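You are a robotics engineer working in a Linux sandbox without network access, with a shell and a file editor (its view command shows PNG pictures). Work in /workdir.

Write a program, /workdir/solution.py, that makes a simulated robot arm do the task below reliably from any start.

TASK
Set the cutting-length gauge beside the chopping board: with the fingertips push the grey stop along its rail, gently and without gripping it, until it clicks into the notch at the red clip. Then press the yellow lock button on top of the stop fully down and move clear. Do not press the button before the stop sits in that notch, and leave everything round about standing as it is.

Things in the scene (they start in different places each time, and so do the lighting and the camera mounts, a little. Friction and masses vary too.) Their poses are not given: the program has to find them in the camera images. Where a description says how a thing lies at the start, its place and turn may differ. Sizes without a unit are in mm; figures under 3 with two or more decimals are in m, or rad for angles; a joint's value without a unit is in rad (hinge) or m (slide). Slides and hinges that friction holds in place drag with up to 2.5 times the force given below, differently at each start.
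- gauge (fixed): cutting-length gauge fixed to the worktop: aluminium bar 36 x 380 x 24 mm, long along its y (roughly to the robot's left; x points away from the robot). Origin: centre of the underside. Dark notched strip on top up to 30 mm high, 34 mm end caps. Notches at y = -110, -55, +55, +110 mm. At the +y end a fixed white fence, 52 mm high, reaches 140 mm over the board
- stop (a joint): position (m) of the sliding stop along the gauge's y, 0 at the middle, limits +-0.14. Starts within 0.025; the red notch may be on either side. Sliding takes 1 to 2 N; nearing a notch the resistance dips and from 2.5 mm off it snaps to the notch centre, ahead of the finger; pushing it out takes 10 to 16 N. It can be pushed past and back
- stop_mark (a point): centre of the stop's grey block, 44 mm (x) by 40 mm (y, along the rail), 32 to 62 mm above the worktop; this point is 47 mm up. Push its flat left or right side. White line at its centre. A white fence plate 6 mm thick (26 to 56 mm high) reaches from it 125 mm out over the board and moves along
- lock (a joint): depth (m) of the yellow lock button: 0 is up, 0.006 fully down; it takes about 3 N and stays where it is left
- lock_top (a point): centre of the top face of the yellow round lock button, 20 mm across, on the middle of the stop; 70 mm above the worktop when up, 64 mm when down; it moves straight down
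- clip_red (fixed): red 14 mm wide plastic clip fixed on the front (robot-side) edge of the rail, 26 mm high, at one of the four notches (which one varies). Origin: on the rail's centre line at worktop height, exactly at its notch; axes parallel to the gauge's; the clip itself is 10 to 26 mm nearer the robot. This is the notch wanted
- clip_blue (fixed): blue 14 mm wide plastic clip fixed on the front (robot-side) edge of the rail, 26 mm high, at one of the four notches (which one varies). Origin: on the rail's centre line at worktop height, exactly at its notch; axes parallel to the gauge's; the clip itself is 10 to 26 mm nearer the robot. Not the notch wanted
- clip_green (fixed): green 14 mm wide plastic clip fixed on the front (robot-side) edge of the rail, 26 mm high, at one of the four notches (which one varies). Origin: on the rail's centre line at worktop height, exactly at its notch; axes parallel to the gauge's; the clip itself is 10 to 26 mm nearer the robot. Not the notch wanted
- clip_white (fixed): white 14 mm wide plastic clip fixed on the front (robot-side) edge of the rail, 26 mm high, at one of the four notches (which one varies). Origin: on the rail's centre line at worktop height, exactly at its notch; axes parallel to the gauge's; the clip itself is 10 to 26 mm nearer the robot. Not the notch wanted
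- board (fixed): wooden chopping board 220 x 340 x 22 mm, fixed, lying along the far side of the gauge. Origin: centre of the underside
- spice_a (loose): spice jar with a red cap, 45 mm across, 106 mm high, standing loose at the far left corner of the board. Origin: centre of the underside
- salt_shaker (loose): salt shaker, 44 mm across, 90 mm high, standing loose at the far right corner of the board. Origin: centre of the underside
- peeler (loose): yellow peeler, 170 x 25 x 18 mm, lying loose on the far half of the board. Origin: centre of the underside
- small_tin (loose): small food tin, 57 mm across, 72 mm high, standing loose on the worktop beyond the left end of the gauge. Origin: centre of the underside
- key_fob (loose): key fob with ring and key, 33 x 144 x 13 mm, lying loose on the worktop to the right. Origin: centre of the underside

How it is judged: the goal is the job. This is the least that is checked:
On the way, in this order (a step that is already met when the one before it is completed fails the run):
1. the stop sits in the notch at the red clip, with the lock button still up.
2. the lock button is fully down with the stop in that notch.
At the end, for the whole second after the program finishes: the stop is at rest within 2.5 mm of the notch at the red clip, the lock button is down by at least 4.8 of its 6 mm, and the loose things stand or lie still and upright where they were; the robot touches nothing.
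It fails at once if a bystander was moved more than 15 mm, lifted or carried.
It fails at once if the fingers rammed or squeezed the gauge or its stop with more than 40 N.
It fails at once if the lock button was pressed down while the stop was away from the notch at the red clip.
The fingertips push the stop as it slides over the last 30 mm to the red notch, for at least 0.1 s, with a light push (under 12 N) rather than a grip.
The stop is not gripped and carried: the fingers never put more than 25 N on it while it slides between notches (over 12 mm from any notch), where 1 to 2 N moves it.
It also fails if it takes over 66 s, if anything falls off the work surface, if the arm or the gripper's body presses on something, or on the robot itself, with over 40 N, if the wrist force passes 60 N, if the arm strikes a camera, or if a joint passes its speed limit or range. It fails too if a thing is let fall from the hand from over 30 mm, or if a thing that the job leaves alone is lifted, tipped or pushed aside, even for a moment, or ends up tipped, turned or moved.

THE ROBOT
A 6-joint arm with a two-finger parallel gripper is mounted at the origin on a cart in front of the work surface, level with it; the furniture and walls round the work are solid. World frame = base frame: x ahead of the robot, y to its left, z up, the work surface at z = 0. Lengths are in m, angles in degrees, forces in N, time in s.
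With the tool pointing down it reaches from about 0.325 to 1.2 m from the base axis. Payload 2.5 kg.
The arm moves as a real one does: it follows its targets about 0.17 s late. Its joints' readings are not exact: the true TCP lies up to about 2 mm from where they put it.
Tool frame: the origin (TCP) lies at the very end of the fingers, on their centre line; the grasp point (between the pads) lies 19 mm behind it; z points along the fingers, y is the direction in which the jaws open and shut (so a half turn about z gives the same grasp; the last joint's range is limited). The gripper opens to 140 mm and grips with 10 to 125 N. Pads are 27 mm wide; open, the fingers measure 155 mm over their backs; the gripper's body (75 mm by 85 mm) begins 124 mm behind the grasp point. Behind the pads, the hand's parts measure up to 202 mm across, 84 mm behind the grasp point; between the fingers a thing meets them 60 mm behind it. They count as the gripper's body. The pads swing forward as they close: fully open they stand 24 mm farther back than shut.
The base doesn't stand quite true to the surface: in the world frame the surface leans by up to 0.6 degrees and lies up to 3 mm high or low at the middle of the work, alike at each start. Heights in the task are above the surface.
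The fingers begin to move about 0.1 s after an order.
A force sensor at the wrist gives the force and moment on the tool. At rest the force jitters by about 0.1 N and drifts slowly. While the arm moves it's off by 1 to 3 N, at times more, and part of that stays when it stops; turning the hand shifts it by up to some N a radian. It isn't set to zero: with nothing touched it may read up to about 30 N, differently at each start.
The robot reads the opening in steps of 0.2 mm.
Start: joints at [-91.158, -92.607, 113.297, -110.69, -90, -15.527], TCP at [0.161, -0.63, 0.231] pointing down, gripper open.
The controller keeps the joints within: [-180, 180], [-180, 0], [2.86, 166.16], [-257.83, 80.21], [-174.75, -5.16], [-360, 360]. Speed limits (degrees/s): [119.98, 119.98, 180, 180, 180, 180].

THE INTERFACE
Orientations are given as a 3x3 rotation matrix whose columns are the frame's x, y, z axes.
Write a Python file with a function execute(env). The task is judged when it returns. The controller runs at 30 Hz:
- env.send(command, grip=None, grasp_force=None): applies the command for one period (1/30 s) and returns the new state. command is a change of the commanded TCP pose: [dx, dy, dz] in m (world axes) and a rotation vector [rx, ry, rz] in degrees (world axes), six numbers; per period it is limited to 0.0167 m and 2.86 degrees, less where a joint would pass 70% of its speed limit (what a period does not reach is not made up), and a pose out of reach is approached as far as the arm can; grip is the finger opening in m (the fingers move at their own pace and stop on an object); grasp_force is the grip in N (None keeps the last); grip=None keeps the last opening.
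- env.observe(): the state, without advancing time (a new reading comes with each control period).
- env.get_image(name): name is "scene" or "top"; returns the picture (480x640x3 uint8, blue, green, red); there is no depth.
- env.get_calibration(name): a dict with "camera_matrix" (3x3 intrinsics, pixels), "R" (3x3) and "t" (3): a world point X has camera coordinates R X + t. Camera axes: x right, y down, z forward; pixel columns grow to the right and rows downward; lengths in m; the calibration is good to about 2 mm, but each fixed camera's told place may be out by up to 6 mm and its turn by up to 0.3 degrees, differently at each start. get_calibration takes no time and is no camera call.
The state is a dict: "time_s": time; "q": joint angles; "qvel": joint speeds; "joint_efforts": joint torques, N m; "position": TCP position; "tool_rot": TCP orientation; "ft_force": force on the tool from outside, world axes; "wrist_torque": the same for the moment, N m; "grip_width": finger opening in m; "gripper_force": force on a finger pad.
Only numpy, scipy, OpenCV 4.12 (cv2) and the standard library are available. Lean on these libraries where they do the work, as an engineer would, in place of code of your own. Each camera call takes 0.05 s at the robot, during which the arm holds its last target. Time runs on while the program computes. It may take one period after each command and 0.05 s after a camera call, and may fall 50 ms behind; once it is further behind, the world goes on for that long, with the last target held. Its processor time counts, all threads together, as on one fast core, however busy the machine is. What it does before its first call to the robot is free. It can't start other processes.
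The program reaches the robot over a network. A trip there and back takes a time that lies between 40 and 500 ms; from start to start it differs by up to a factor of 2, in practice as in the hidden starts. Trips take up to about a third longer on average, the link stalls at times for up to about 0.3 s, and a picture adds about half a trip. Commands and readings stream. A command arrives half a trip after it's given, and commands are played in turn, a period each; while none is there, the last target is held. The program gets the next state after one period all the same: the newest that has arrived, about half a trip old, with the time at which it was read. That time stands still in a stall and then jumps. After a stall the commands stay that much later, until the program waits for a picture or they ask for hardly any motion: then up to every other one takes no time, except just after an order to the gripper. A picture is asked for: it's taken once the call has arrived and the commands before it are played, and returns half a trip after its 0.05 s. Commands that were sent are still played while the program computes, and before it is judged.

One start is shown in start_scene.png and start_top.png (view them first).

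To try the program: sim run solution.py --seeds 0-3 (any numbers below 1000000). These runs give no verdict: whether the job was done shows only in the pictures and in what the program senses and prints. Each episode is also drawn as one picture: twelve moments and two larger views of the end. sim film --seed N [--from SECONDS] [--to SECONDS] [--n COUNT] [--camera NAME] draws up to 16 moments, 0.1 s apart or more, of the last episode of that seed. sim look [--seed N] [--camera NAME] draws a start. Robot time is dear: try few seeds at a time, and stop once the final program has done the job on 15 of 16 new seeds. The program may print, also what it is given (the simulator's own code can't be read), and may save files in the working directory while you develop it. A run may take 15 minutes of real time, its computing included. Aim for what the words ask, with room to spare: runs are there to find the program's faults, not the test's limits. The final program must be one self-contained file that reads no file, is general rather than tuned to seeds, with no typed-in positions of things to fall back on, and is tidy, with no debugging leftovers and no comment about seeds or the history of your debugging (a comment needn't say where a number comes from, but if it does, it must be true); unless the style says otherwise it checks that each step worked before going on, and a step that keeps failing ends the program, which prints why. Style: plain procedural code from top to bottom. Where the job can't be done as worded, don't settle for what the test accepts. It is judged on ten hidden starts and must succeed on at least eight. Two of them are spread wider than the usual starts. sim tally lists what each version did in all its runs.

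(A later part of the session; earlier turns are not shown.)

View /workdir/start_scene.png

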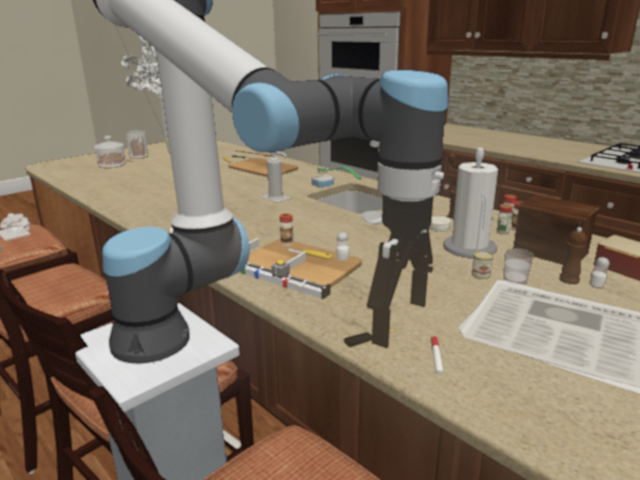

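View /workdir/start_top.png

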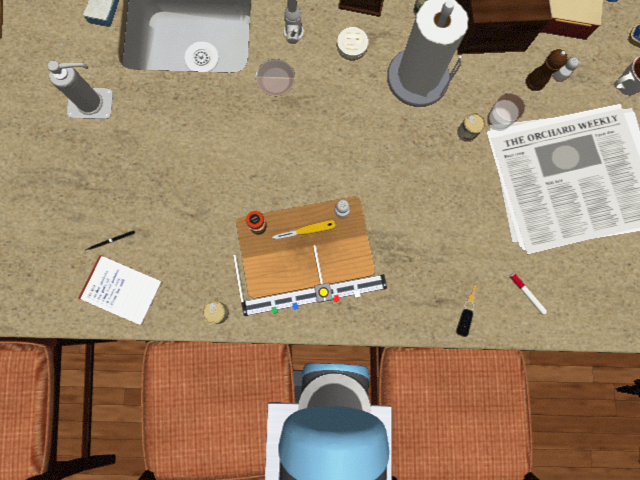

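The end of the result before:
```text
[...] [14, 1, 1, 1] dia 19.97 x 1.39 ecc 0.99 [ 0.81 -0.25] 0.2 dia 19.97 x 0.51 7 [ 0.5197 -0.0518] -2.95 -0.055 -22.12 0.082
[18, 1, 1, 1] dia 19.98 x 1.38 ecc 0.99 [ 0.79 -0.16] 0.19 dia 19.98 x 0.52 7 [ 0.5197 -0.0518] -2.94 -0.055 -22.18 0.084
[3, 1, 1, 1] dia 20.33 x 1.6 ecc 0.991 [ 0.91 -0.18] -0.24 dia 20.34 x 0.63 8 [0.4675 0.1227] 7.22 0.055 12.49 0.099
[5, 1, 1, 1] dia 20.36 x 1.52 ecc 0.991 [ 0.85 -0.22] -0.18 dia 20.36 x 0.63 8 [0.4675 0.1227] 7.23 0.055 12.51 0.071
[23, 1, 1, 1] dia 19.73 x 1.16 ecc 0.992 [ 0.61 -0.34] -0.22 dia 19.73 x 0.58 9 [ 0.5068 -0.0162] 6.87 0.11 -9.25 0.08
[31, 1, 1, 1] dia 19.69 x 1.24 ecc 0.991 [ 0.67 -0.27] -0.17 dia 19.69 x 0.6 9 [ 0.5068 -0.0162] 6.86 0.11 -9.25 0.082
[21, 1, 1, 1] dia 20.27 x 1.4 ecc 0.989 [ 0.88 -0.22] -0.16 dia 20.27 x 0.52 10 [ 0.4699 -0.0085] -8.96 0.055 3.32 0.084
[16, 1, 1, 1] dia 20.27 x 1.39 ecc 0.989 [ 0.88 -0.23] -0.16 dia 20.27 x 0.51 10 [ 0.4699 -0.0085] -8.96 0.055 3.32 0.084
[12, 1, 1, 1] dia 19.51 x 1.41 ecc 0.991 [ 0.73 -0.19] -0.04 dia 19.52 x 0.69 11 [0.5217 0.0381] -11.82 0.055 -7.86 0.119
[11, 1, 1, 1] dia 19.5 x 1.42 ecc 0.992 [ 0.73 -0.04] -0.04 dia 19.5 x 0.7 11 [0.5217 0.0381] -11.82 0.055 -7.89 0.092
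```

```bash
cd /workdir; cp vis.py ex1.py; cat >> ex1.py <<'E'

import pickle
LOG=[];IM=[]
def execute(env):
    st=env.observe()
    cmd={'p':np.array(st['position']),'R':Rotation.from_matrix(st['tool_rot'])}
    tag=['']
    def step(dp=np.zeros(3),dr=np.zeros(3),grip=None):
        s=env.send(np.r_[dp,dr],grip=grip); cmd['p']=cmd['p']+dp
        LOG.append((tag[0],cmd['p'].copy(),s)); return s
    def move(p,v,R=None,smooth=True):
        d=p-cmd['p']; rv=np.zeros(3)
        if R is not None: rv=(R*cmd['R'].inv()).as_rotvec(degrees=True); cmd['R']=R
        L=np.linalg.norm(d)
        n=max(int(30*max(1.57*L/v,np.sqrt(5*L/1.2))),3) if smooth else max(int(30*L/v),1)
        u=np.linspace(0,1,n+1)
        if smooth:u=(1-np.cos(np.pi*u))/2
        for k in np.diff(u): step(d*k,rv*k)
    def wait(n):
        for _ in range(n): s=step()
        return s
    cal=env.get_calibration('top'); im=env.get_image('top')
    F,n=match_clips(im,cal); s=find_stop(im,cal,F); F=refine_frame(im,cal,F,s); s=find_stop(im,cal,F)
    P=lambda y,z,x=0: np.r_[(F@(x,y,1))[:2],z]
    ex=np.r_[F[:2,0],0];ey=np.r_[F[:2,1],0]
    R=Rotation.from_matrix(np.column_stack([ex,-ey,[0,0,-1]]))
    d=np.sign(n-s); print(n,s)
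    def look(y):
        tag[0]='look'
        move(cmd['p']-d*ey*.006,.05); move(np.r_[cmd['p'][:2],.1],.2); move(P(y-.17,.11),.35); wait(6)
        im=env.get_image('top'); IM.append(im); r=find_stop(im,cal,F); print('stop',r,env.observe()['time_s']); return r
    step(grip=0.0)
    try:
        y0=s-d*.048
        move(P(y0,.12),.4,R); wait(5); tag[0]='down'; move(P(y0,.044),.1); wait(25)
        tag[0]='push1'; y1=n-d*(.0275+.022)
        move(P(y1,.044),.02,smooth=False); wait(25)
        IM.append(env.get_image('top'));IM.append(env.get_image('scene'))
        s1=look(n); off=s1-y1; print('off',off*d)
        move(P(y1-d*.005,.1),.35);move(P(y1-d*.005,.044),.1); wait(25)
        tag[0]='push2'; move(P(n-off+d*.001,.044),.005,smooth=False); wait(30)
        s2=look(n)
        yb=s2-off+d*.0275
        move(P(yb,.1),.35); move(P(yb,.078),.1); f0=wait(25)['ft_force'][2]
        tag[0]='press'
        while cmd['p'][2]>.055:
            if step(np.array([0,0,-.002/30]))['ft_force'][2]-f0>10:break
        wait(20);IM.append(env.get_image('scene'));tag[0]='up'
        move(P(yb,.078),.01); look(n)
    finally:
        pickle.dump((LOG,IM,F,d),open('data/ex.pkl','wb'))
E
sim run ex1.py --seeds 1; cat > pl.py <<'E'
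import pickle,numpy as np,cv2,sys
LOG,IM,F,d=pickle.load(open(sys.argv[1],'rb'))
def plot(series,title,W=1500,H=300):
    im=np.full((H,W,3),255,np.uint8)
    xs=np.concatenate([s[0] for s in series]);ys=np.concatenate([s[1] for s in series])
    x0,x1,y0,y1=xs.min(),xs.max(),ys.min(),ys.max()
    X=lambda x:(50+(x-x0)/(x1-x0)*(W-60));Y=lambda y:(H-20-(y-y0)/(y1-y0)*(H-40))
    def ticks(a,b,n):
        s=10**np.floor(np.log10((b-a)/n)); s*= min(k for k in(1,2,5,10) if (b-a)/(s*k)<=n); return np.arange(np.ceil(a/s)*s,b,s)
    for t in ticks(x0,x1,30): cv2.line(im,(int(X(t)),0),(int(X(t)),H),(225,)*3);cv2.putText(im,'%g'%round(t,3),(int(X(t)),H-4),0,.4,(0,0,0))
    for t in ticks(y0,y1,10): cv2.line(im,(0,int(Y(t))),(W,int(Y(t))),(225,)*3);cv2.putText(im,'%g'%round(t,3),(2,int(Y(t))),0,.4,(0,0,0))
    for s,c in zip(series,[(0,0,255),(0,150,0),(255,0,0),(0,0,0)]): cv2.polylines(im,[np.c_[X(s[0]),Y(s[1])].astype(np.int32)],False,c)
    cv2.putText(im,title,(60,14),0,.5,(0,0,0));return im
Rg=np.eye(3);Rg[:2,:2]=F[:2,:2];o=np.r_[F[:2,2],0]
tag=np.array([l[0] for l in LOG]);c=(np.array([l[1] for l in LOG])-o)@Rg*1e3
p=(np.array([l[2]['position'] for l in LOG])-o)@Rg*1e3;f=np.array([l[2]['ft_force'] for l in LOG])@Rg;f-=f[0];t=np.array([l[2]['time_s'] for l in LOG])
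out=[plot([(t,f[:,i]) for i in range(3)],'f'),plot([(t,np.clip(c-p,-3,3)[:,i]) for i in range(3)],'c-p')]
for k in dict.fromkeys(tag):
    if k.startswith(('push','press')):
        m=tag==k;a=2 if k.startswith('press') else 1
        out.append(plot([(p[m,a],f[m,i]-f[m,i][0]) for i in range(3)],k))
cv2.imwrite('pics/pl.png',np.vstack(out))
if IM: cv2.imwrite('pics/im.png',np.vstack([np.hstack((IM+[IM[0]*0]*3)[i:i+3]) for i in range(0,len(IM),3)]))
print(LOG[-1][2]['grip_width'])
E
python3 pl.py data/ex.pkl
```

View /workdir/pics/pl.png

View /workdir/pics/im.png

```text
seed 1: ran (41.1 s)
  peaks (forces smoothed over 0.04 s; joint_speed as a share of its limit): {'wrist_N': 23.89, 'joint_speed': 0.52}
  printed:
    -0.11 0.00017474418102138525
    stop -0.07947340429064764 14.3167
    off 0.018973404290647644
    stop -0.11062727687877169 27.1917
    stop -0.11036311324149199 39.7667
seed 1 drawn, picture: /workdir/pics/film_13_1.png
1 run
0.0
```

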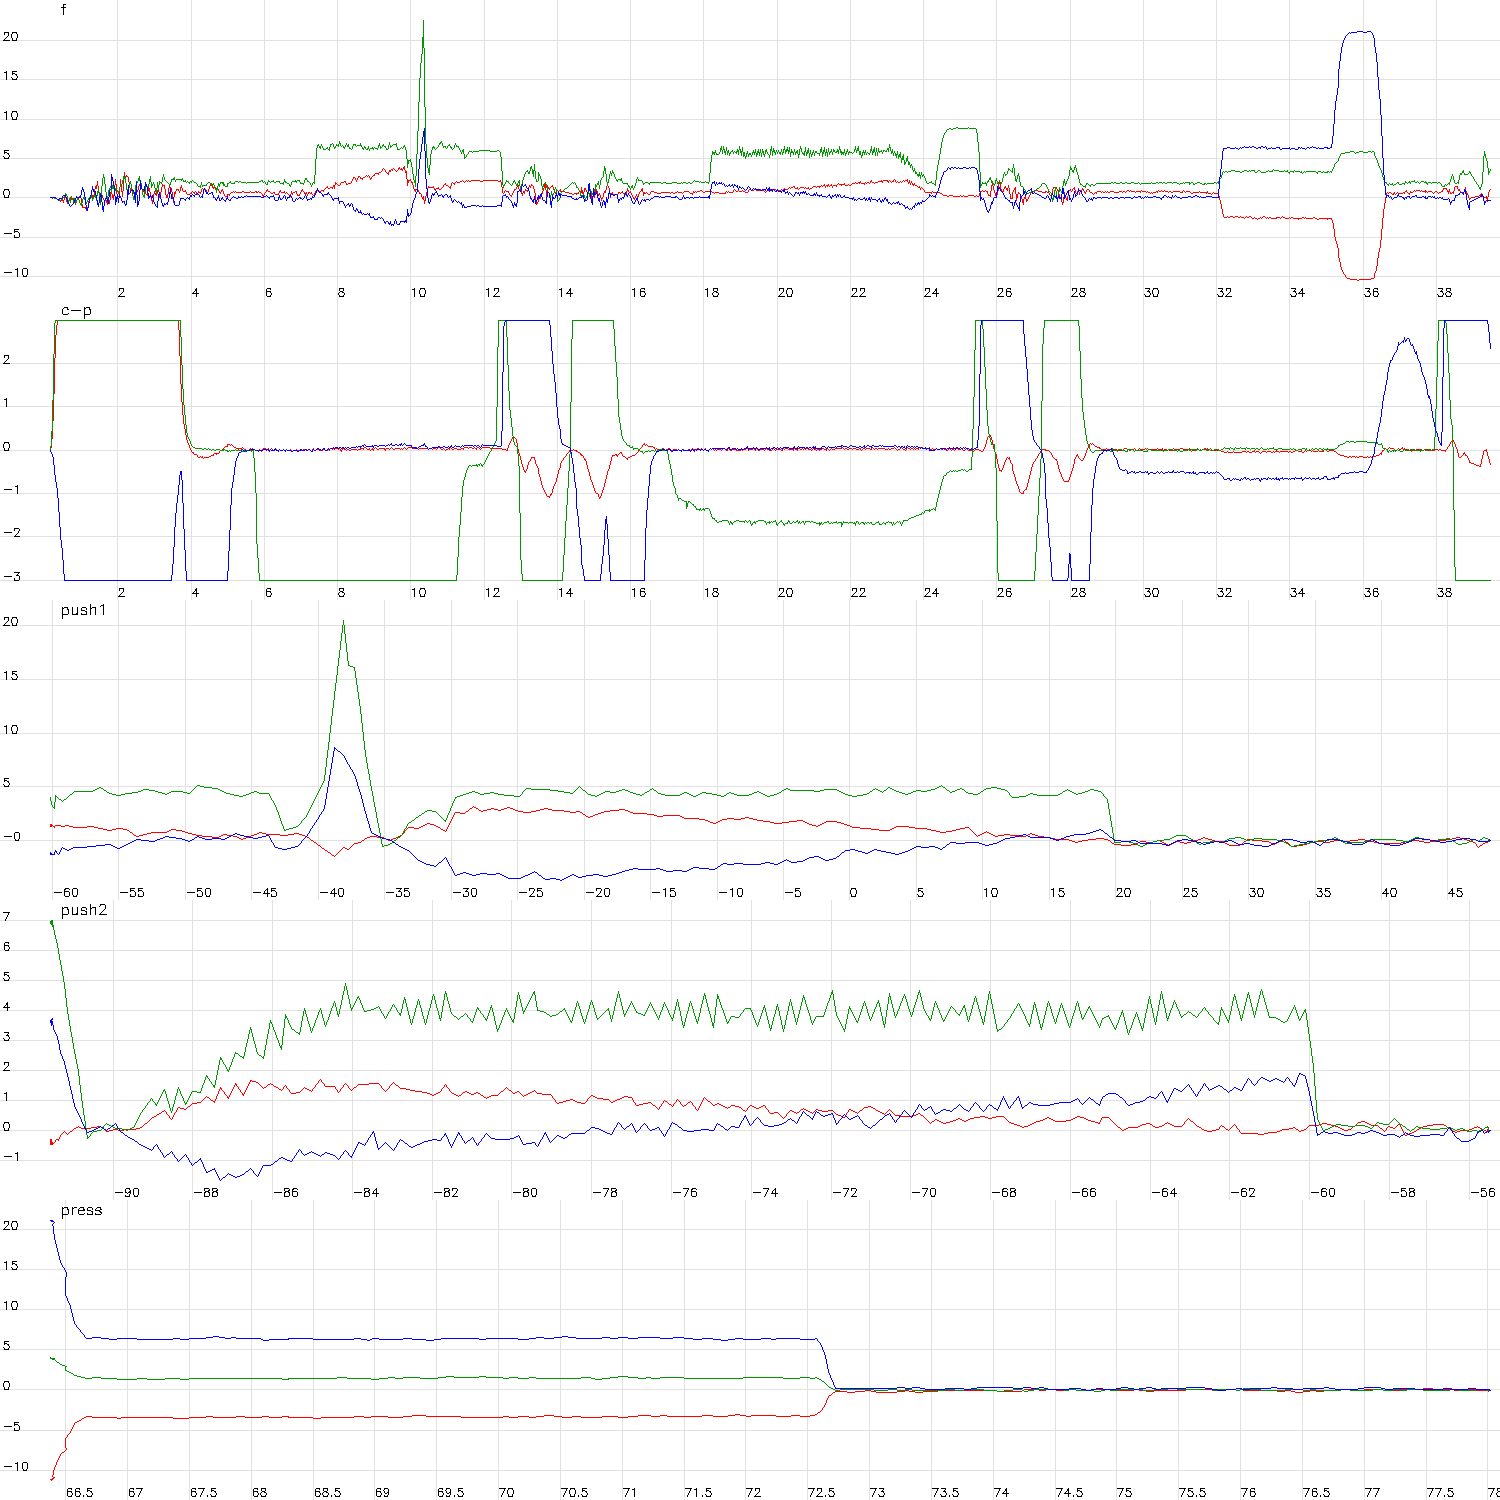

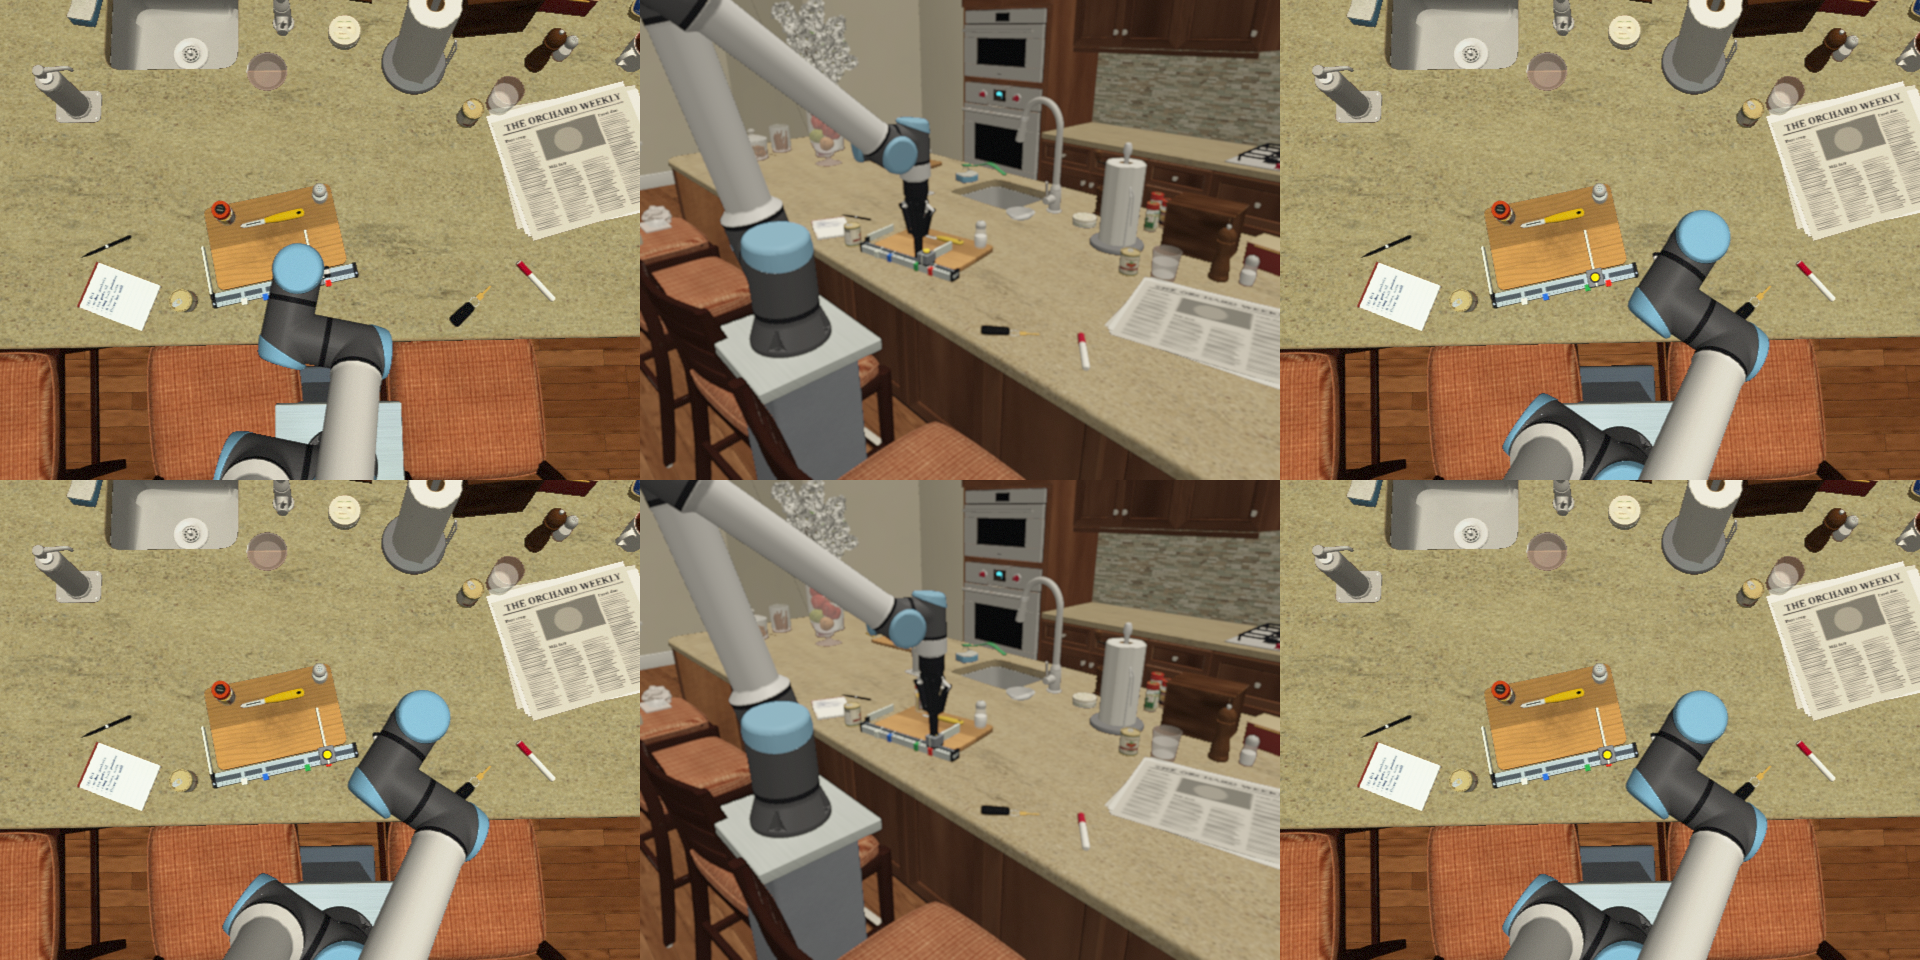

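```bash
cd /workdir; cat > solution.py <<'E'
"""Slide the gauge's stop into the notch at the red clip, then press its lock button.

The top camera measures the stop against the rail to a fraction of a millimetre, but may
misplace the whole gauge by a centimetre. So the stop is first pushed part of the way with the
shut fingers; where it then stands ties the picture to the arm, and a second, slow push seats it.
The button is pressed by feel, and only after the stop has been seen in the notch.
"""
import itertools

import cv2
import numpy as np
from scipy.spatial.transform import Rotation

# The gauge, in m. Its frame has x across the rail and y along it.
NOTCHES = (-0.110, -0.055, 0.055, 0.110)
CLIP_X, CLIP_Z = -0.018, 0.026
STRIP_Z, STRIP_HALF, GAP_HALF = 0.030, 0.00625, 0.00525
STOP_HALF = 0.020
BUTTON_Z, BUTTON_TRAVEL = 0.070, 0.006

# Vision: OpenCV hue, hue tolerance and least saturation of the coloured parts.
COLOURS = {"red": (0, 9, 110), "green": (66, 22, 80), "blue": (109, 14, 80), "yellow": (29, 9, 125)}
PLAN_STEP = 0.0005           # m per pixel of a plan view

# Places, in m.
REACH = STOP_HALF + 0.0075   # from the TCP to the stop's centre when a finger's back touches it
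PUSH_Z = 0.044               # fingertips above the strip and below the top of the stop
TRAVEL_Z = 0.105
WRIST_Z = 0.58               # top of the wrist at travel height
SIDESTEP = 0.19              # keeps the wrist out of the camera's line of sight
CAMERA_DOUBT = 0.017         # how far out the camera may be before the first push
HEIGHT_DOUBT = 0.009
SEATED = 0.0013              # greatest distance from the notch that counts as sitting in it

# Speeds, in m/s.
RATE = 30
TRAVEL_SPEED, LOWER_SPEED = 0.33, 0.08
ROUGH_SPEED, SEAT_SPEED = 0.020, 0.008
PRESS_SPEED, CREEP_SPEED = 0.004, 0.0006

# Forces, in N.
TOUCH_FORCE = 1.2
SLIDE_LIMIT, CROSS_LIMIT = 10.0, 30.0   # along the free rail; through a notch on the way
PRESS_LIMITS = (12.0, 20.0)             # the second only if the button sticks at the first

UP = np.array([0.0, 0.0, 1.0])


# ---------------------------------------------------------------- vision

def planar_pose(x, y, yaw=0.0):
    c, s = np.cos(yaw), np.sin(yaw)
    return np.array([[c, -s, x], [s, c, y], [0, 0, 1]])


def plane_to_image(cal, frame, z):
    """Homography from a planar frame's (x, y), at height z, to pixels."""
    K, R, t = (np.asarray(cal[key]) for key in ("camera_matrix", "R", "t"))
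    return K @ np.column_stack([R[:, 0], R[:, 1], R[:, 2] * z + t]) @ frame


def plan_view(image, cal, frame, z, half_x, half_y):
    """The picture as seen from straight above the frame's origin, and each pixel's x and y."""
    cols, rows = (2 * round(half / PLAN_STEP) + 1 for half in (half_x, half_y))
    to_frame = np.array([[PLAN_STEP, 0, -half_x], [0, PLAN_STEP, -half_y], [0, 0, 1]])
    view = cv2.warpPerspective(image.astype(np.float32), plane_to_image(cal, frame, z) @ to_frame,
                               (cols, rows), flags=cv2.INTER_LINEAR | cv2.WARP_INVERSE_MAP)
    x, y = np.meshgrid(np.linspace(-half_x, half_x, cols), np.linspace(-half_y, half_y, rows))
    return view, x, y


def colour_spots(image, cal, frame, colour, z):
    """Small compact patches of a colour, taken to lie at height z, as x + iy in the frame."""
    hue, sat, val = cv2.split(cv2.cvtColor(image, cv2.COLOR_BGR2HSV).astype(np.int16))
    centre, tolerance, least_sat = COLOURS[colour]
    mask = (abs((hue - centre + 90) % 180 - 90) <= tolerance) & (sat > least_sat) & (val > 70)
    _, _, stats, centres = cv2.connectedComponentsWithStats(mask.astype(np.uint8))
    to_frame = np.linalg.inv(plane_to_image(cal, frame, z))
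    spots = []
    for (_, _, width, height, area), (u, v) in zip(stats[1:], centres[1:]):
        if area >= 12 and max(width, height) <= 13 and area >= 0.5 * width * height:
            x, y, w = to_frame @ (u, v, 1)
            spots.append(complex(x / w, y / w))
    return spots


def on_rail(spot):
    return abs(spot.real) < 0.008 and abs(spot.imag) < 0.145


def match_clips(image, cal):
    """Rough gauge frame and the red notch, from the red, green and blue clips; or None."""
    clips = [colour_spots(image, cal, np.eye(3), c, CLIP_Z) for c in ("red", "green", "blue")]
    buttons = colour_spots(image, cal, np.eye(3), "yellow", BUTTON_Z)
    best, best_error = None, 0.004
    for trio in itertools.product(*clips):
        seen = np.array(trio)
        if abs(seen - seen[0]).max() > 1.1 * np.ptp(NOTCHES):
            continue
        for notches in itertools.permutations(NOTCHES, 3):
            model = CLIP_X + 1j * np.array(notches)
            yaw = np.angle(np.vdot(model - model.mean(), seen - seen.mean()))
            turn = np.exp(1j * yaw)
            origin = seen.mean() - turn * model.mean()
            error = abs(origin + turn * model - seen).max()
            if error < best_error and any(on_rail((b - origin) / turn) for b in buttons):
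                best, best_error = (planar_pose(origin.real, origin.imag, yaw), notches[0]), error
    return best


def find_stop(image, cal, frame, button_z=BUTTON_Z):
    """The stop's place along the rail, from its button; None unless the whole button shows."""
    spots = [s for s in colour_spots(image, cal, frame, "yellow", button_z) if on_rail(s)]
    if len(spots) != 1:
        return None
    near = frame @ planar_pose(spots[0].real, spots[0].imag)
    view, x, y = plan_view(image, cal, near, button_z, 0.016, 0.016)
    yellow = view[..., 1:].mean(axis=2) - view[..., 0]
    cover = np.clip(2 * yellow / np.median(yellow[np.hypot(x, y) < 0.005]) - 0.5, 0, 1)
    cover[np.hypot(x, y) > 0.015] = 0
    diameter = 2 * PLAN_STEP * np.sqrt(cover.sum() / np.pi)
    if not 0.0185 < diameter < 0.0225:
        return None
    return spots[0].imag + np.average(y, weights=cover)


def refine_frame(image, cal, frame, stop):
    """The gauge frame after aligning a drawing of the notched strip with the picture; or None."""
    view, x, y = plan_view(image, cal, frame, STRIP_Z, 0.012, 0.165)
    gaps = np.min([abs(y - notch) for notch in NOTCHES], axis=0) < GAP_HALF
    drawing = cv2.GaussianBlur(((abs(x) > STRIP_HALF) | gaps).astype(np.float32), (0, 0), 3)
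    usable = (abs(y - stop) > STOP_HALF + 0.012) & (abs(x) < 0.0095)
    try:
        score, warp = cv2.findTransformECC(
            drawing, view.mean(axis=2), np.eye(2, 3, dtype=np.float32), cv2.MOTION_EUCLIDEAN,
            (cv2.TERM_CRITERIA_COUNT | cv2.TERM_CRITERIA_EPS, 30, 1e-6), usable.astype(np.uint8), 1)
    except cv2.error:
        return None
    if score < 0.7:
        return None
    middle = (np.array(x.shape[::-1]) - 1) / 2
    shift = (warp @ (*middle, 1) - middle) * PLAN_STEP
    return frame @ planar_pose(*shift, np.arctan2(warp[1, 0], warp[0, 0]))


def find_gauge(env, cal):
    """The gauge frame, the red notch and the stop's place."""
    for _ in range(5):
        image = env.get_image("top")
        match = match_clips(image, cal)
        if match is None:
            continue
        frame, notch = match
        stop = find_stop(image, cal, frame)
        if stop is None:
            continue
        frame = refine_frame(image, cal, frame, stop)
        stop = None if frame is None else find_stop(image, cal, frame)
        if stop is not None:
            return frame, notch, stop
    raise RuntimeError("the gauge with its clips and button was not found in the top picture")


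# ---------------------------------------------------------------- motion
# `arm` holds the env, the commanded TCP position ("target") and the newest state.

def step(arm, shift=(0, 0, 0), turn=(0, 0, 0), grip=None):
    arm["state"] = arm["env"].send(np.r_[shift, turn], grip=grip)
    arm["target"] = arm["target"] + shift
    return arm["state"]


def hold(arm, seconds):
    """Keep still for a while; returns the mean force."""
    return np.mean([step(arm)["ft_force"] for _ in range(round(seconds * RATE))], axis=0)


def glide(arm, goal, speed, turn=np.zeros(3)):
    """Command a straight move that starts and ends softly and peaks at about `speed`."""
    path = goal - arm["target"]
    length = np.linalg.norm(path)
    seconds = max(np.pi / 2 * length / speed, 2 * np.sqrt(length), np.linalg.norm(turn) / 40, 0.1)
    progress = (1 - np.cos(np.linspace(0, np.pi, round(seconds * RATE) + 1))) / 2
    for share in np.diff(progress):
        step(arm, path * share, turn * share)


def move(arm, goal, speed, turn=np.zeros(3)):
    """Glide through free space and wait until the arm is there."""
    glide(arm, goal, speed, turn)
    for _ in range(2):
        for _ in range(2 * RATE):
            if np.linalg.norm(step(arm)["position"] - goal) < 0.001:
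                return
        arm["target"] = np.array(arm["state"]["position"])
        glide(arm, goal, speed / 2)
    raise RuntimeError(f"the arm does not reach {np.round(goal, 3)}")


def rise(arm):
    if arm["target"][2] < TRAVEL_Z - 0.001:
        glide(arm, np.r_[arm["target"][:2], TRAVEL_Z], TRAVEL_SPEED)


def rail_point(frame, y, z):
    """World position of a point over the rail's centre line."""
    return np.r_[(frame @ (0, y, 1))[:2], z]


def lookout(cal, frame, y):
    """A place to the right from which the arm does not hide the button at y."""
    camera = -np.asarray(cal["R"]).T @ cal["t"]
    button = rail_point(frame, y, BUTTON_Z)
    sight = button + (camera - button) * (WRIST_Z - BUTTON_Z) / (camera[2] - BUTTON_Z)
    return np.array([button[0], min(button[1], sight[1]) - SIDESTEP, TRAVEL_Z + 0.025])


# ---------------------------------------------------------------- steps of the job

def shut_and_approach(arm, cal, frame, stop):
    """Shut the fingers and bring them near the gauge, pointing down, jaws along the rail."""
    across = np.r_[frame[:2, 0], 0]
    wanted = np.column_stack([across, np.cross(-UP, across), -UP])
    turn = Rotation.from_matrix(wanted @ np.transpose(arm["state"]["tool_rot"])).as_rotvec(degrees=True)
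    step(arm, grip=0.0)
    move(arm, lookout(cal, frame, stop), TRAVEL_SPEED, turn)
    for _ in range(3 * RATE):
        state = step(arm)
        askew = Rotation.from_matrix(wanted.T @ state["tool_rot"]).magnitude()
        if state["grip_width"] < 0.002 and askew < np.radians(1):
            return
    raise RuntimeError("the hand is not shut and square to the rail")


def look_at_stop(arm, cal, frame, expected, button_z=BUTTON_Z):
    """Lift the hand, step aside and measure the stop's place."""
    rise(arm)
    place = lookout(cal, frame, expected)
    for extra in (0.0, 0.08, 0.16):
        move(arm, place - (0, extra, 0), TRAVEL_SPEED)
        stop = find_stop(arm["env"].get_image("top"), cal, frame, button_z)
        if stop is not None:
            return stop
    raise RuntimeError("the stop's button cannot be seen")


def push(arm, frame, start, end, speed, limit):
    """Lower the fingers at `start` and sweep along the rail to `end`, or until the force
    reaches `limit`; then draw back. Returns where along the rail the TCP got to."""
    along = np.r_[frame[:2, 1], 0]
    ahead = along * np.sign(end - start)
    move(arm, rail_point(frame, start, TRAVEL_Z), TRAVEL_SPEED)
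    move(arm, rail_point(frame, start, PUSH_Z), LOWER_SPEED)
    hold(arm, 0.2)
    zero = hold(arm, 0.2)
    periods = int(np.ceil(abs(end - start) / speed * RATE))
    for _ in range(periods):
        state = step(arm, along * (end - start) / periods)
        if (zero - state["ft_force"]) @ ahead > limit:
            break
    hold(arm, 0.4)
    for _ in range(RATE):
        if np.linalg.norm(step(arm)["position"] - arm["target"]) < 0.0005:
            break
    hold(arm, 0.2)
    reached = (arm["state"]["position"] - rail_point(frame, 0, 0)) @ along
    glide(arm, arm["target"] - 0.006 * ahead, LOWER_SPEED)
    return reached


def seat_stop(arm, cal, frame, notch, stop):
    """Push and look by turns until the stop sits in the notch.
    Returns what must be added to a place seen along the rail to get the arm there."""
    offset, offset_known = 0.0, False
    for _ in range(4):
        way = np.sign(notch - stop)
        if offset_known:
            run_up, goal, speed = 0.006, notch, SEAT_SPEED
        else:
            run_up, goal, speed = CAMERA_DOUBT + 0.005, notch - way * CAMERA_DOUBT, ROUGH_SPEED
        crosses = any(way * (other - stop) > -0.008 and way * (notch - other) > 0 for other in NOTCHES)
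        behind = offset - way * REACH
        reached = push(arm, frame, stop + behind - way * run_up, goal + behind, speed,
                       CROSS_LIMIT if crosses else SLIDE_LIMIT)

        before, stop = stop, look_at_stop(arm, cal, frame, goal)
        print(f"stop pushed from {before * 1000:.1f} to {stop * 1000:.1f} mm")
        # Had the finger not reached the stop, this is only a bound, which brings the next push nearer.
        offset = reached + way * REACH - stop
        offset_known = offset_known or abs(stop - before) > 0.001
        if abs(stop - notch) < SEATED:
            return offset
    raise RuntimeError("the stop does not settle in the red notch, so the button was left up")


def press_button(arm, frame, y):
    """Press until the button has given way over its whole travel and then resists."""
    move(arm, rail_point(frame, y, TRAVEL_Z), TRAVEL_SPEED)
    move(arm, rail_point(frame, y, BUTTON_Z + HEIGHT_DOUBT), LOWER_SPEED)
    hold(arm, 0.3)
    zero = hold(arm, 0.3)[2]
    free_z, load = arm["target"][2], 0.0
    for limit in PRESS_LIMITS:
        while load < limit:
            if arm["target"][2] < BUTTON_Z - BUTTON_TRAVEL - HEIGHT_DOUBT:
                raise RuntimeError("the fingertips did not feel the button's end stop")
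            # The end stop lies a full travel below the last height without touch: creep near it,
            # so that late readings cannot lead to a hard knock.
            near_end = free_z - arm["target"][2] > BUTTON_TRAVEL - 0.0006
            state = step(arm, -UP * (CREEP_SPEED if near_end else PRESS_SPEED) / RATE)
            load = state["ft_force"][2] - zero
            if load < TOUCH_FORCE:
                free_z = state["position"][2]
        depth = free_z - arm["state"]["position"][2]
        if depth > BUTTON_TRAVEL - 0.0005:
            print(f"button pressed {depth * 1000:.1f} mm, to its end stop")
            return
    raise RuntimeError(f"the button gives only {depth * 1000:.1f} mm")


def execute(env):
    state = env.observe()
    arm = {"env": env, "state": state, "target": np.array(state["position"])}
    cal = env.get_calibration("top")
    try:
        frame, notch, stop = find_gauge(env, cal)
        print(f"red notch at {notch * 1000:.0f} mm")
        shut_and_approach(arm, cal, frame, stop)
        offset = seat_stop(arm, cal, frame, notch, stop)
        press_button(arm, frame, notch + offset)
        stop = look_at_stop(arm, cal, frame, notch, BUTTON_Z - BUTTON_TRAVEL)
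        if abs(stop - notch) > 0.002:
            raise RuntimeError(f"the locked stop stands {abs(stop - notch) * 1000:.1f} mm off the notch")
        print(f"done: stop locked at {stop * 1000:.1f} mm")
    except RuntimeError as reason:
        print(f"gave up: {reason}")
        rise(arm)
    hold(arm, 0.5)
E
cat > stress.py <<'E'
import pickle,numpy as np,cv2,solution as S
rng=np.random.default_rng(0)
class E:
    def get_image(s,n): return s.im
bad=0;errs=[]
for k in range(12):
    d=pickle.load(open(f'data/g{k}.pkl','rb'));cal=d['ctop'];e=E();e.im=d['top'][0]
    F0,n0,s0=S.find_gauge(e,cal)
    for j in range(25):
        g=rng.uniform(.55,1.3);c=rng.uniform(.87,1.13,3);h=rng.uniform(0,25);ga=rng.uniform(.85,1.2);bl=rng.uniform(.01,.7)
        im=cv2.GaussianBlur(255*(d['top'][0]/255)**ga*g*c+h,(0,0),bl)+rng.normal(0,2.5,(480,640,3))
        e.im=np.clip(im,0,255).astype(np.uint8)
        try:
            F,n,s=S.find_gauge(e,cal); assert n==n0; errs.append(abs(s-s0)*1e3)
        except RuntimeError:
            m=S.match_clips(e.im,cal)
            print(k,round(g,2),c.round(2),round(h),round(ga,2),round(bl,2),m is not None,[len(S.colour_spots(e.im,cal,np.eye(3),c,.03)) for c in S.COLOURS], m and S.find_stop(e.im,cal,m[0]));bad+=1
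print(bad,np.percentile(errs,[50,95,100]))
E
python3 stress.py
cat > mk.sh <<'E'
# development copy of the solution that logs every state
cp solution.py dev.py; cat >> dev.py <<'X'

import pickle, os
LOG=[];IM=[];TAG=[''];G={}
_step,_push,_press,_exec,_fg,_look,_seat=step,push,press_button,execute,find_gauge,look_at_stop,seat_stop
def step(arm,*a,**k):
    s=_step(arm,*a,**k); LOG.append((TAG[0] if arm['target'][2]<(.0795 if TAG[0]=='press' else .0445) else '',arm['target'].copy(),s)); return s
def push(*a):
    G['n']=G.get('n',0)+1; TAG[0]='push%d'%G['n']; i=len(LOG); r=_push(*a)
    f=np.array([l[2]['ft_force'] for l in LOG[i:] if l[0]]); f=np.linalg.norm(f-f[12:18].mean(0),axis=1)
    print('  peak %.1f N'%f[12:].max()); TAG[0]=''; return r
def press_button(*a):
    TAG[0]='press'; _press(*a); TAG[0]=''
def seat_stop(*a):
    r=_seat(*a); print('  offset %.1f'%(r*1e3)); return r
def look_at_stop(arm,*a):
    r=_look(arm,*a); return r
_fs=find_stop
def find_stop(im,*a):
    r=_fs(im,*a)
    if 'F' in G: IM.append(im)
    if r is None: print('  NOT SEEN')
    return r
def find_gauge(*a):
    r=_fg(*a); G['F']=r[0]; print('  gauge',r[0][:2,2].round(3),round(np.degrees(np.arctan2(r[0][1,0],r[0][0,0])),1)); return r
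def execute(env):
    _exec(env); k=len([f for f in os.listdir('data') if f[0]=='r'])
    pickle.dump((LOG,IM,G.get('F'),0),open('data/r%d.pkl'%k,'wb')); print('  log',k)
X
E
sh mk.sh; sim run dev.py --seeds 4-7
```

```text
4 1.25 [0.9  1.11 1.06] 10 0.89 0.68 True [1, 1, 1, 1] None
1 [0.02649847 0.08868482 0.16261793]
seed 4: ran (33.71 s)
  peaks (forces smoothed over 0.04 s; joint_speed as a share of its limit): {'wrist_N': 15.53, 'joint_speed': 0.3}
  printed:
      gauge [0.529 0.147] -10.8
    red notch at -55 mm
      peak 6.6 N
    stop pushed from -13.8 to -34.6 mm
      peak 6.2 N
    stop pushed from -34.6 to -54.7 mm
      offset -3.3
    button pressed 6.2 mm, to its end stop
    done: stop locked at -54.7 mm
      log 1
seed 5: ran (36.08 s)
  peaks (forces smoothed over 0.04 s; joint_speed as a share of its limit): {'wrist_N': 20.27, 'joint_speed': 0.29}
  printed:
      gauge [0.566 0.056] -5.6
    red notch at 110 mm
      peak 24.3 N
    stop pushed from 0.2 to 92.8 mm
      peak 5.2 N
    stop pushed from 92.8 to 109.8 mm
      offset -0.0
    button pressed 6.3 mm, to its end stop
    done: stop locked at 110.1 mm
      log 0
seed 6: ran (31.27 s)
  peaks (forces smoothed over 0.04 s; joint_speed as a share of its limit): {'wrist_N': 15.0, 'joint_speed': 0.27}
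  printed:
      gauge [ 0.52  -0.052] -3.0
    red notch at -55 mm
      peak 6.0 N
    stop pushed from -22.1 to -37.8 mm
      peak 6.2 N
    stop pushed from -37.8 to -55.1 mm
      offset 0.5
    button pressed 6.2 mm, to its end stop
    done: stop locked at -55.4 mm
      log 3
seed 7: ran (35.3 s)
  peaks (forces smoothed over 0.04 s; joint_speed as a share of its limit): {'wrist_N': 21.57, 'joint_speed': 0.35}
  printed:
      gauge [0.455 0.204] -6.7
    red notch at -110 mm
      peak 21.7 N
    stop pushed from -20.3 to -93.6 mm
      peak 5.3 N
    stop pushed from -93.6 to -110.0 mm
      offset 1.0
    button pressed 6.2 mm, to its end stop
    done: stop locked at -110.1 mm
      log 2
seed 4 drawn, picture: /workdir/pics/film_17_4.png
seed 5 drawn, picture: /workdir/pics/film_17_5.png
seed 6 drawn, picture: /workdir/pics/film_17_6.png
seed 7 drawn, picture: /workdir/pics/film_17_7.png
4 run
```

View /workdir/pics/film_17_5.png

```bash
cd /workdir; python3 pl.py data/r0.pkl
```

View /workdir/pics/pl.png

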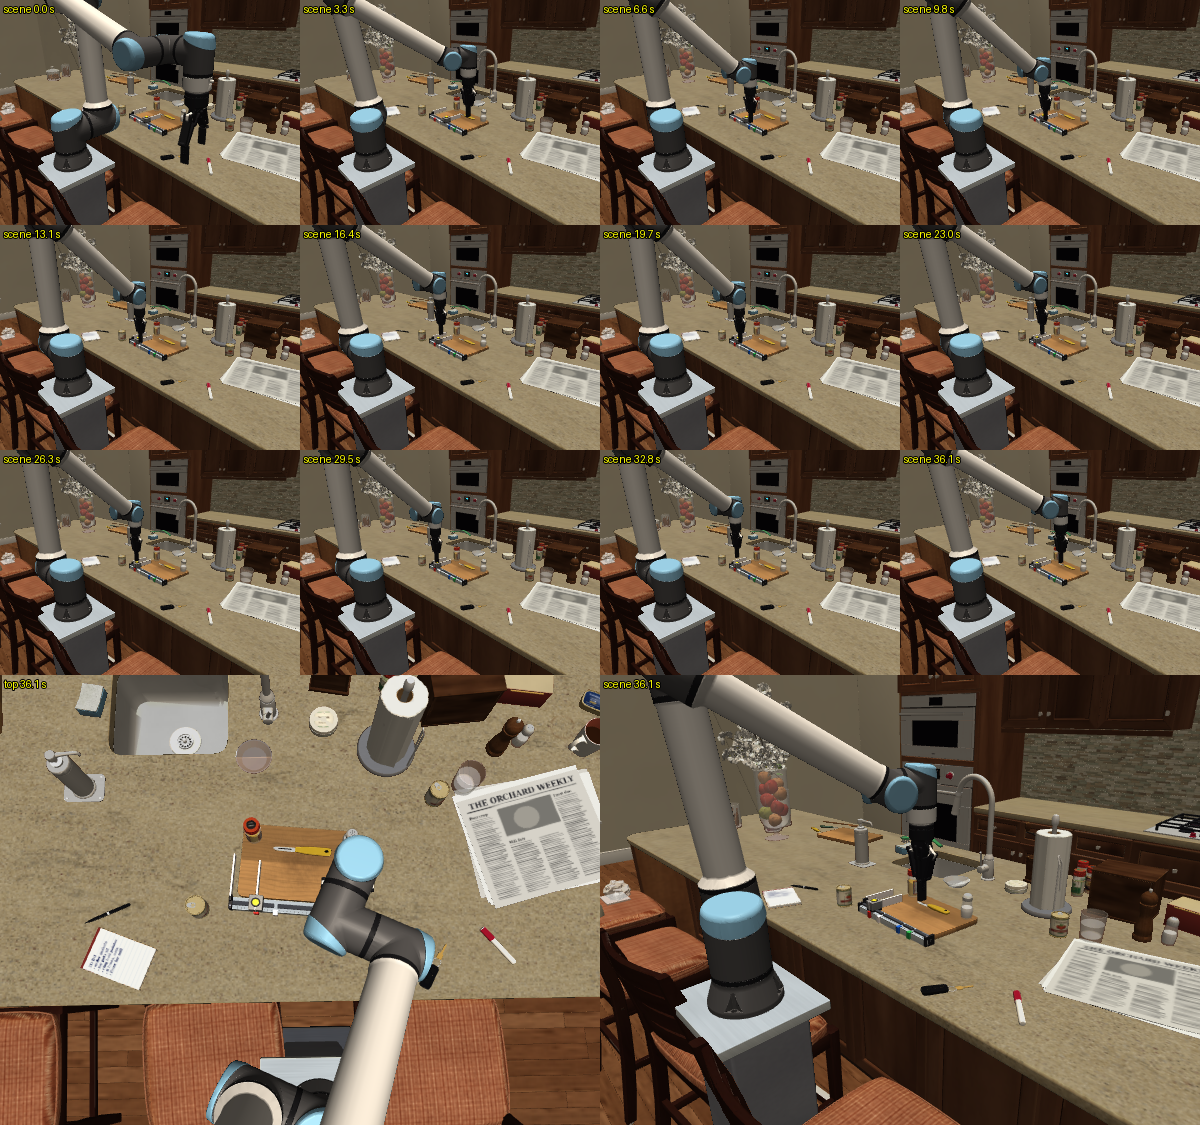

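```text
0.0
```

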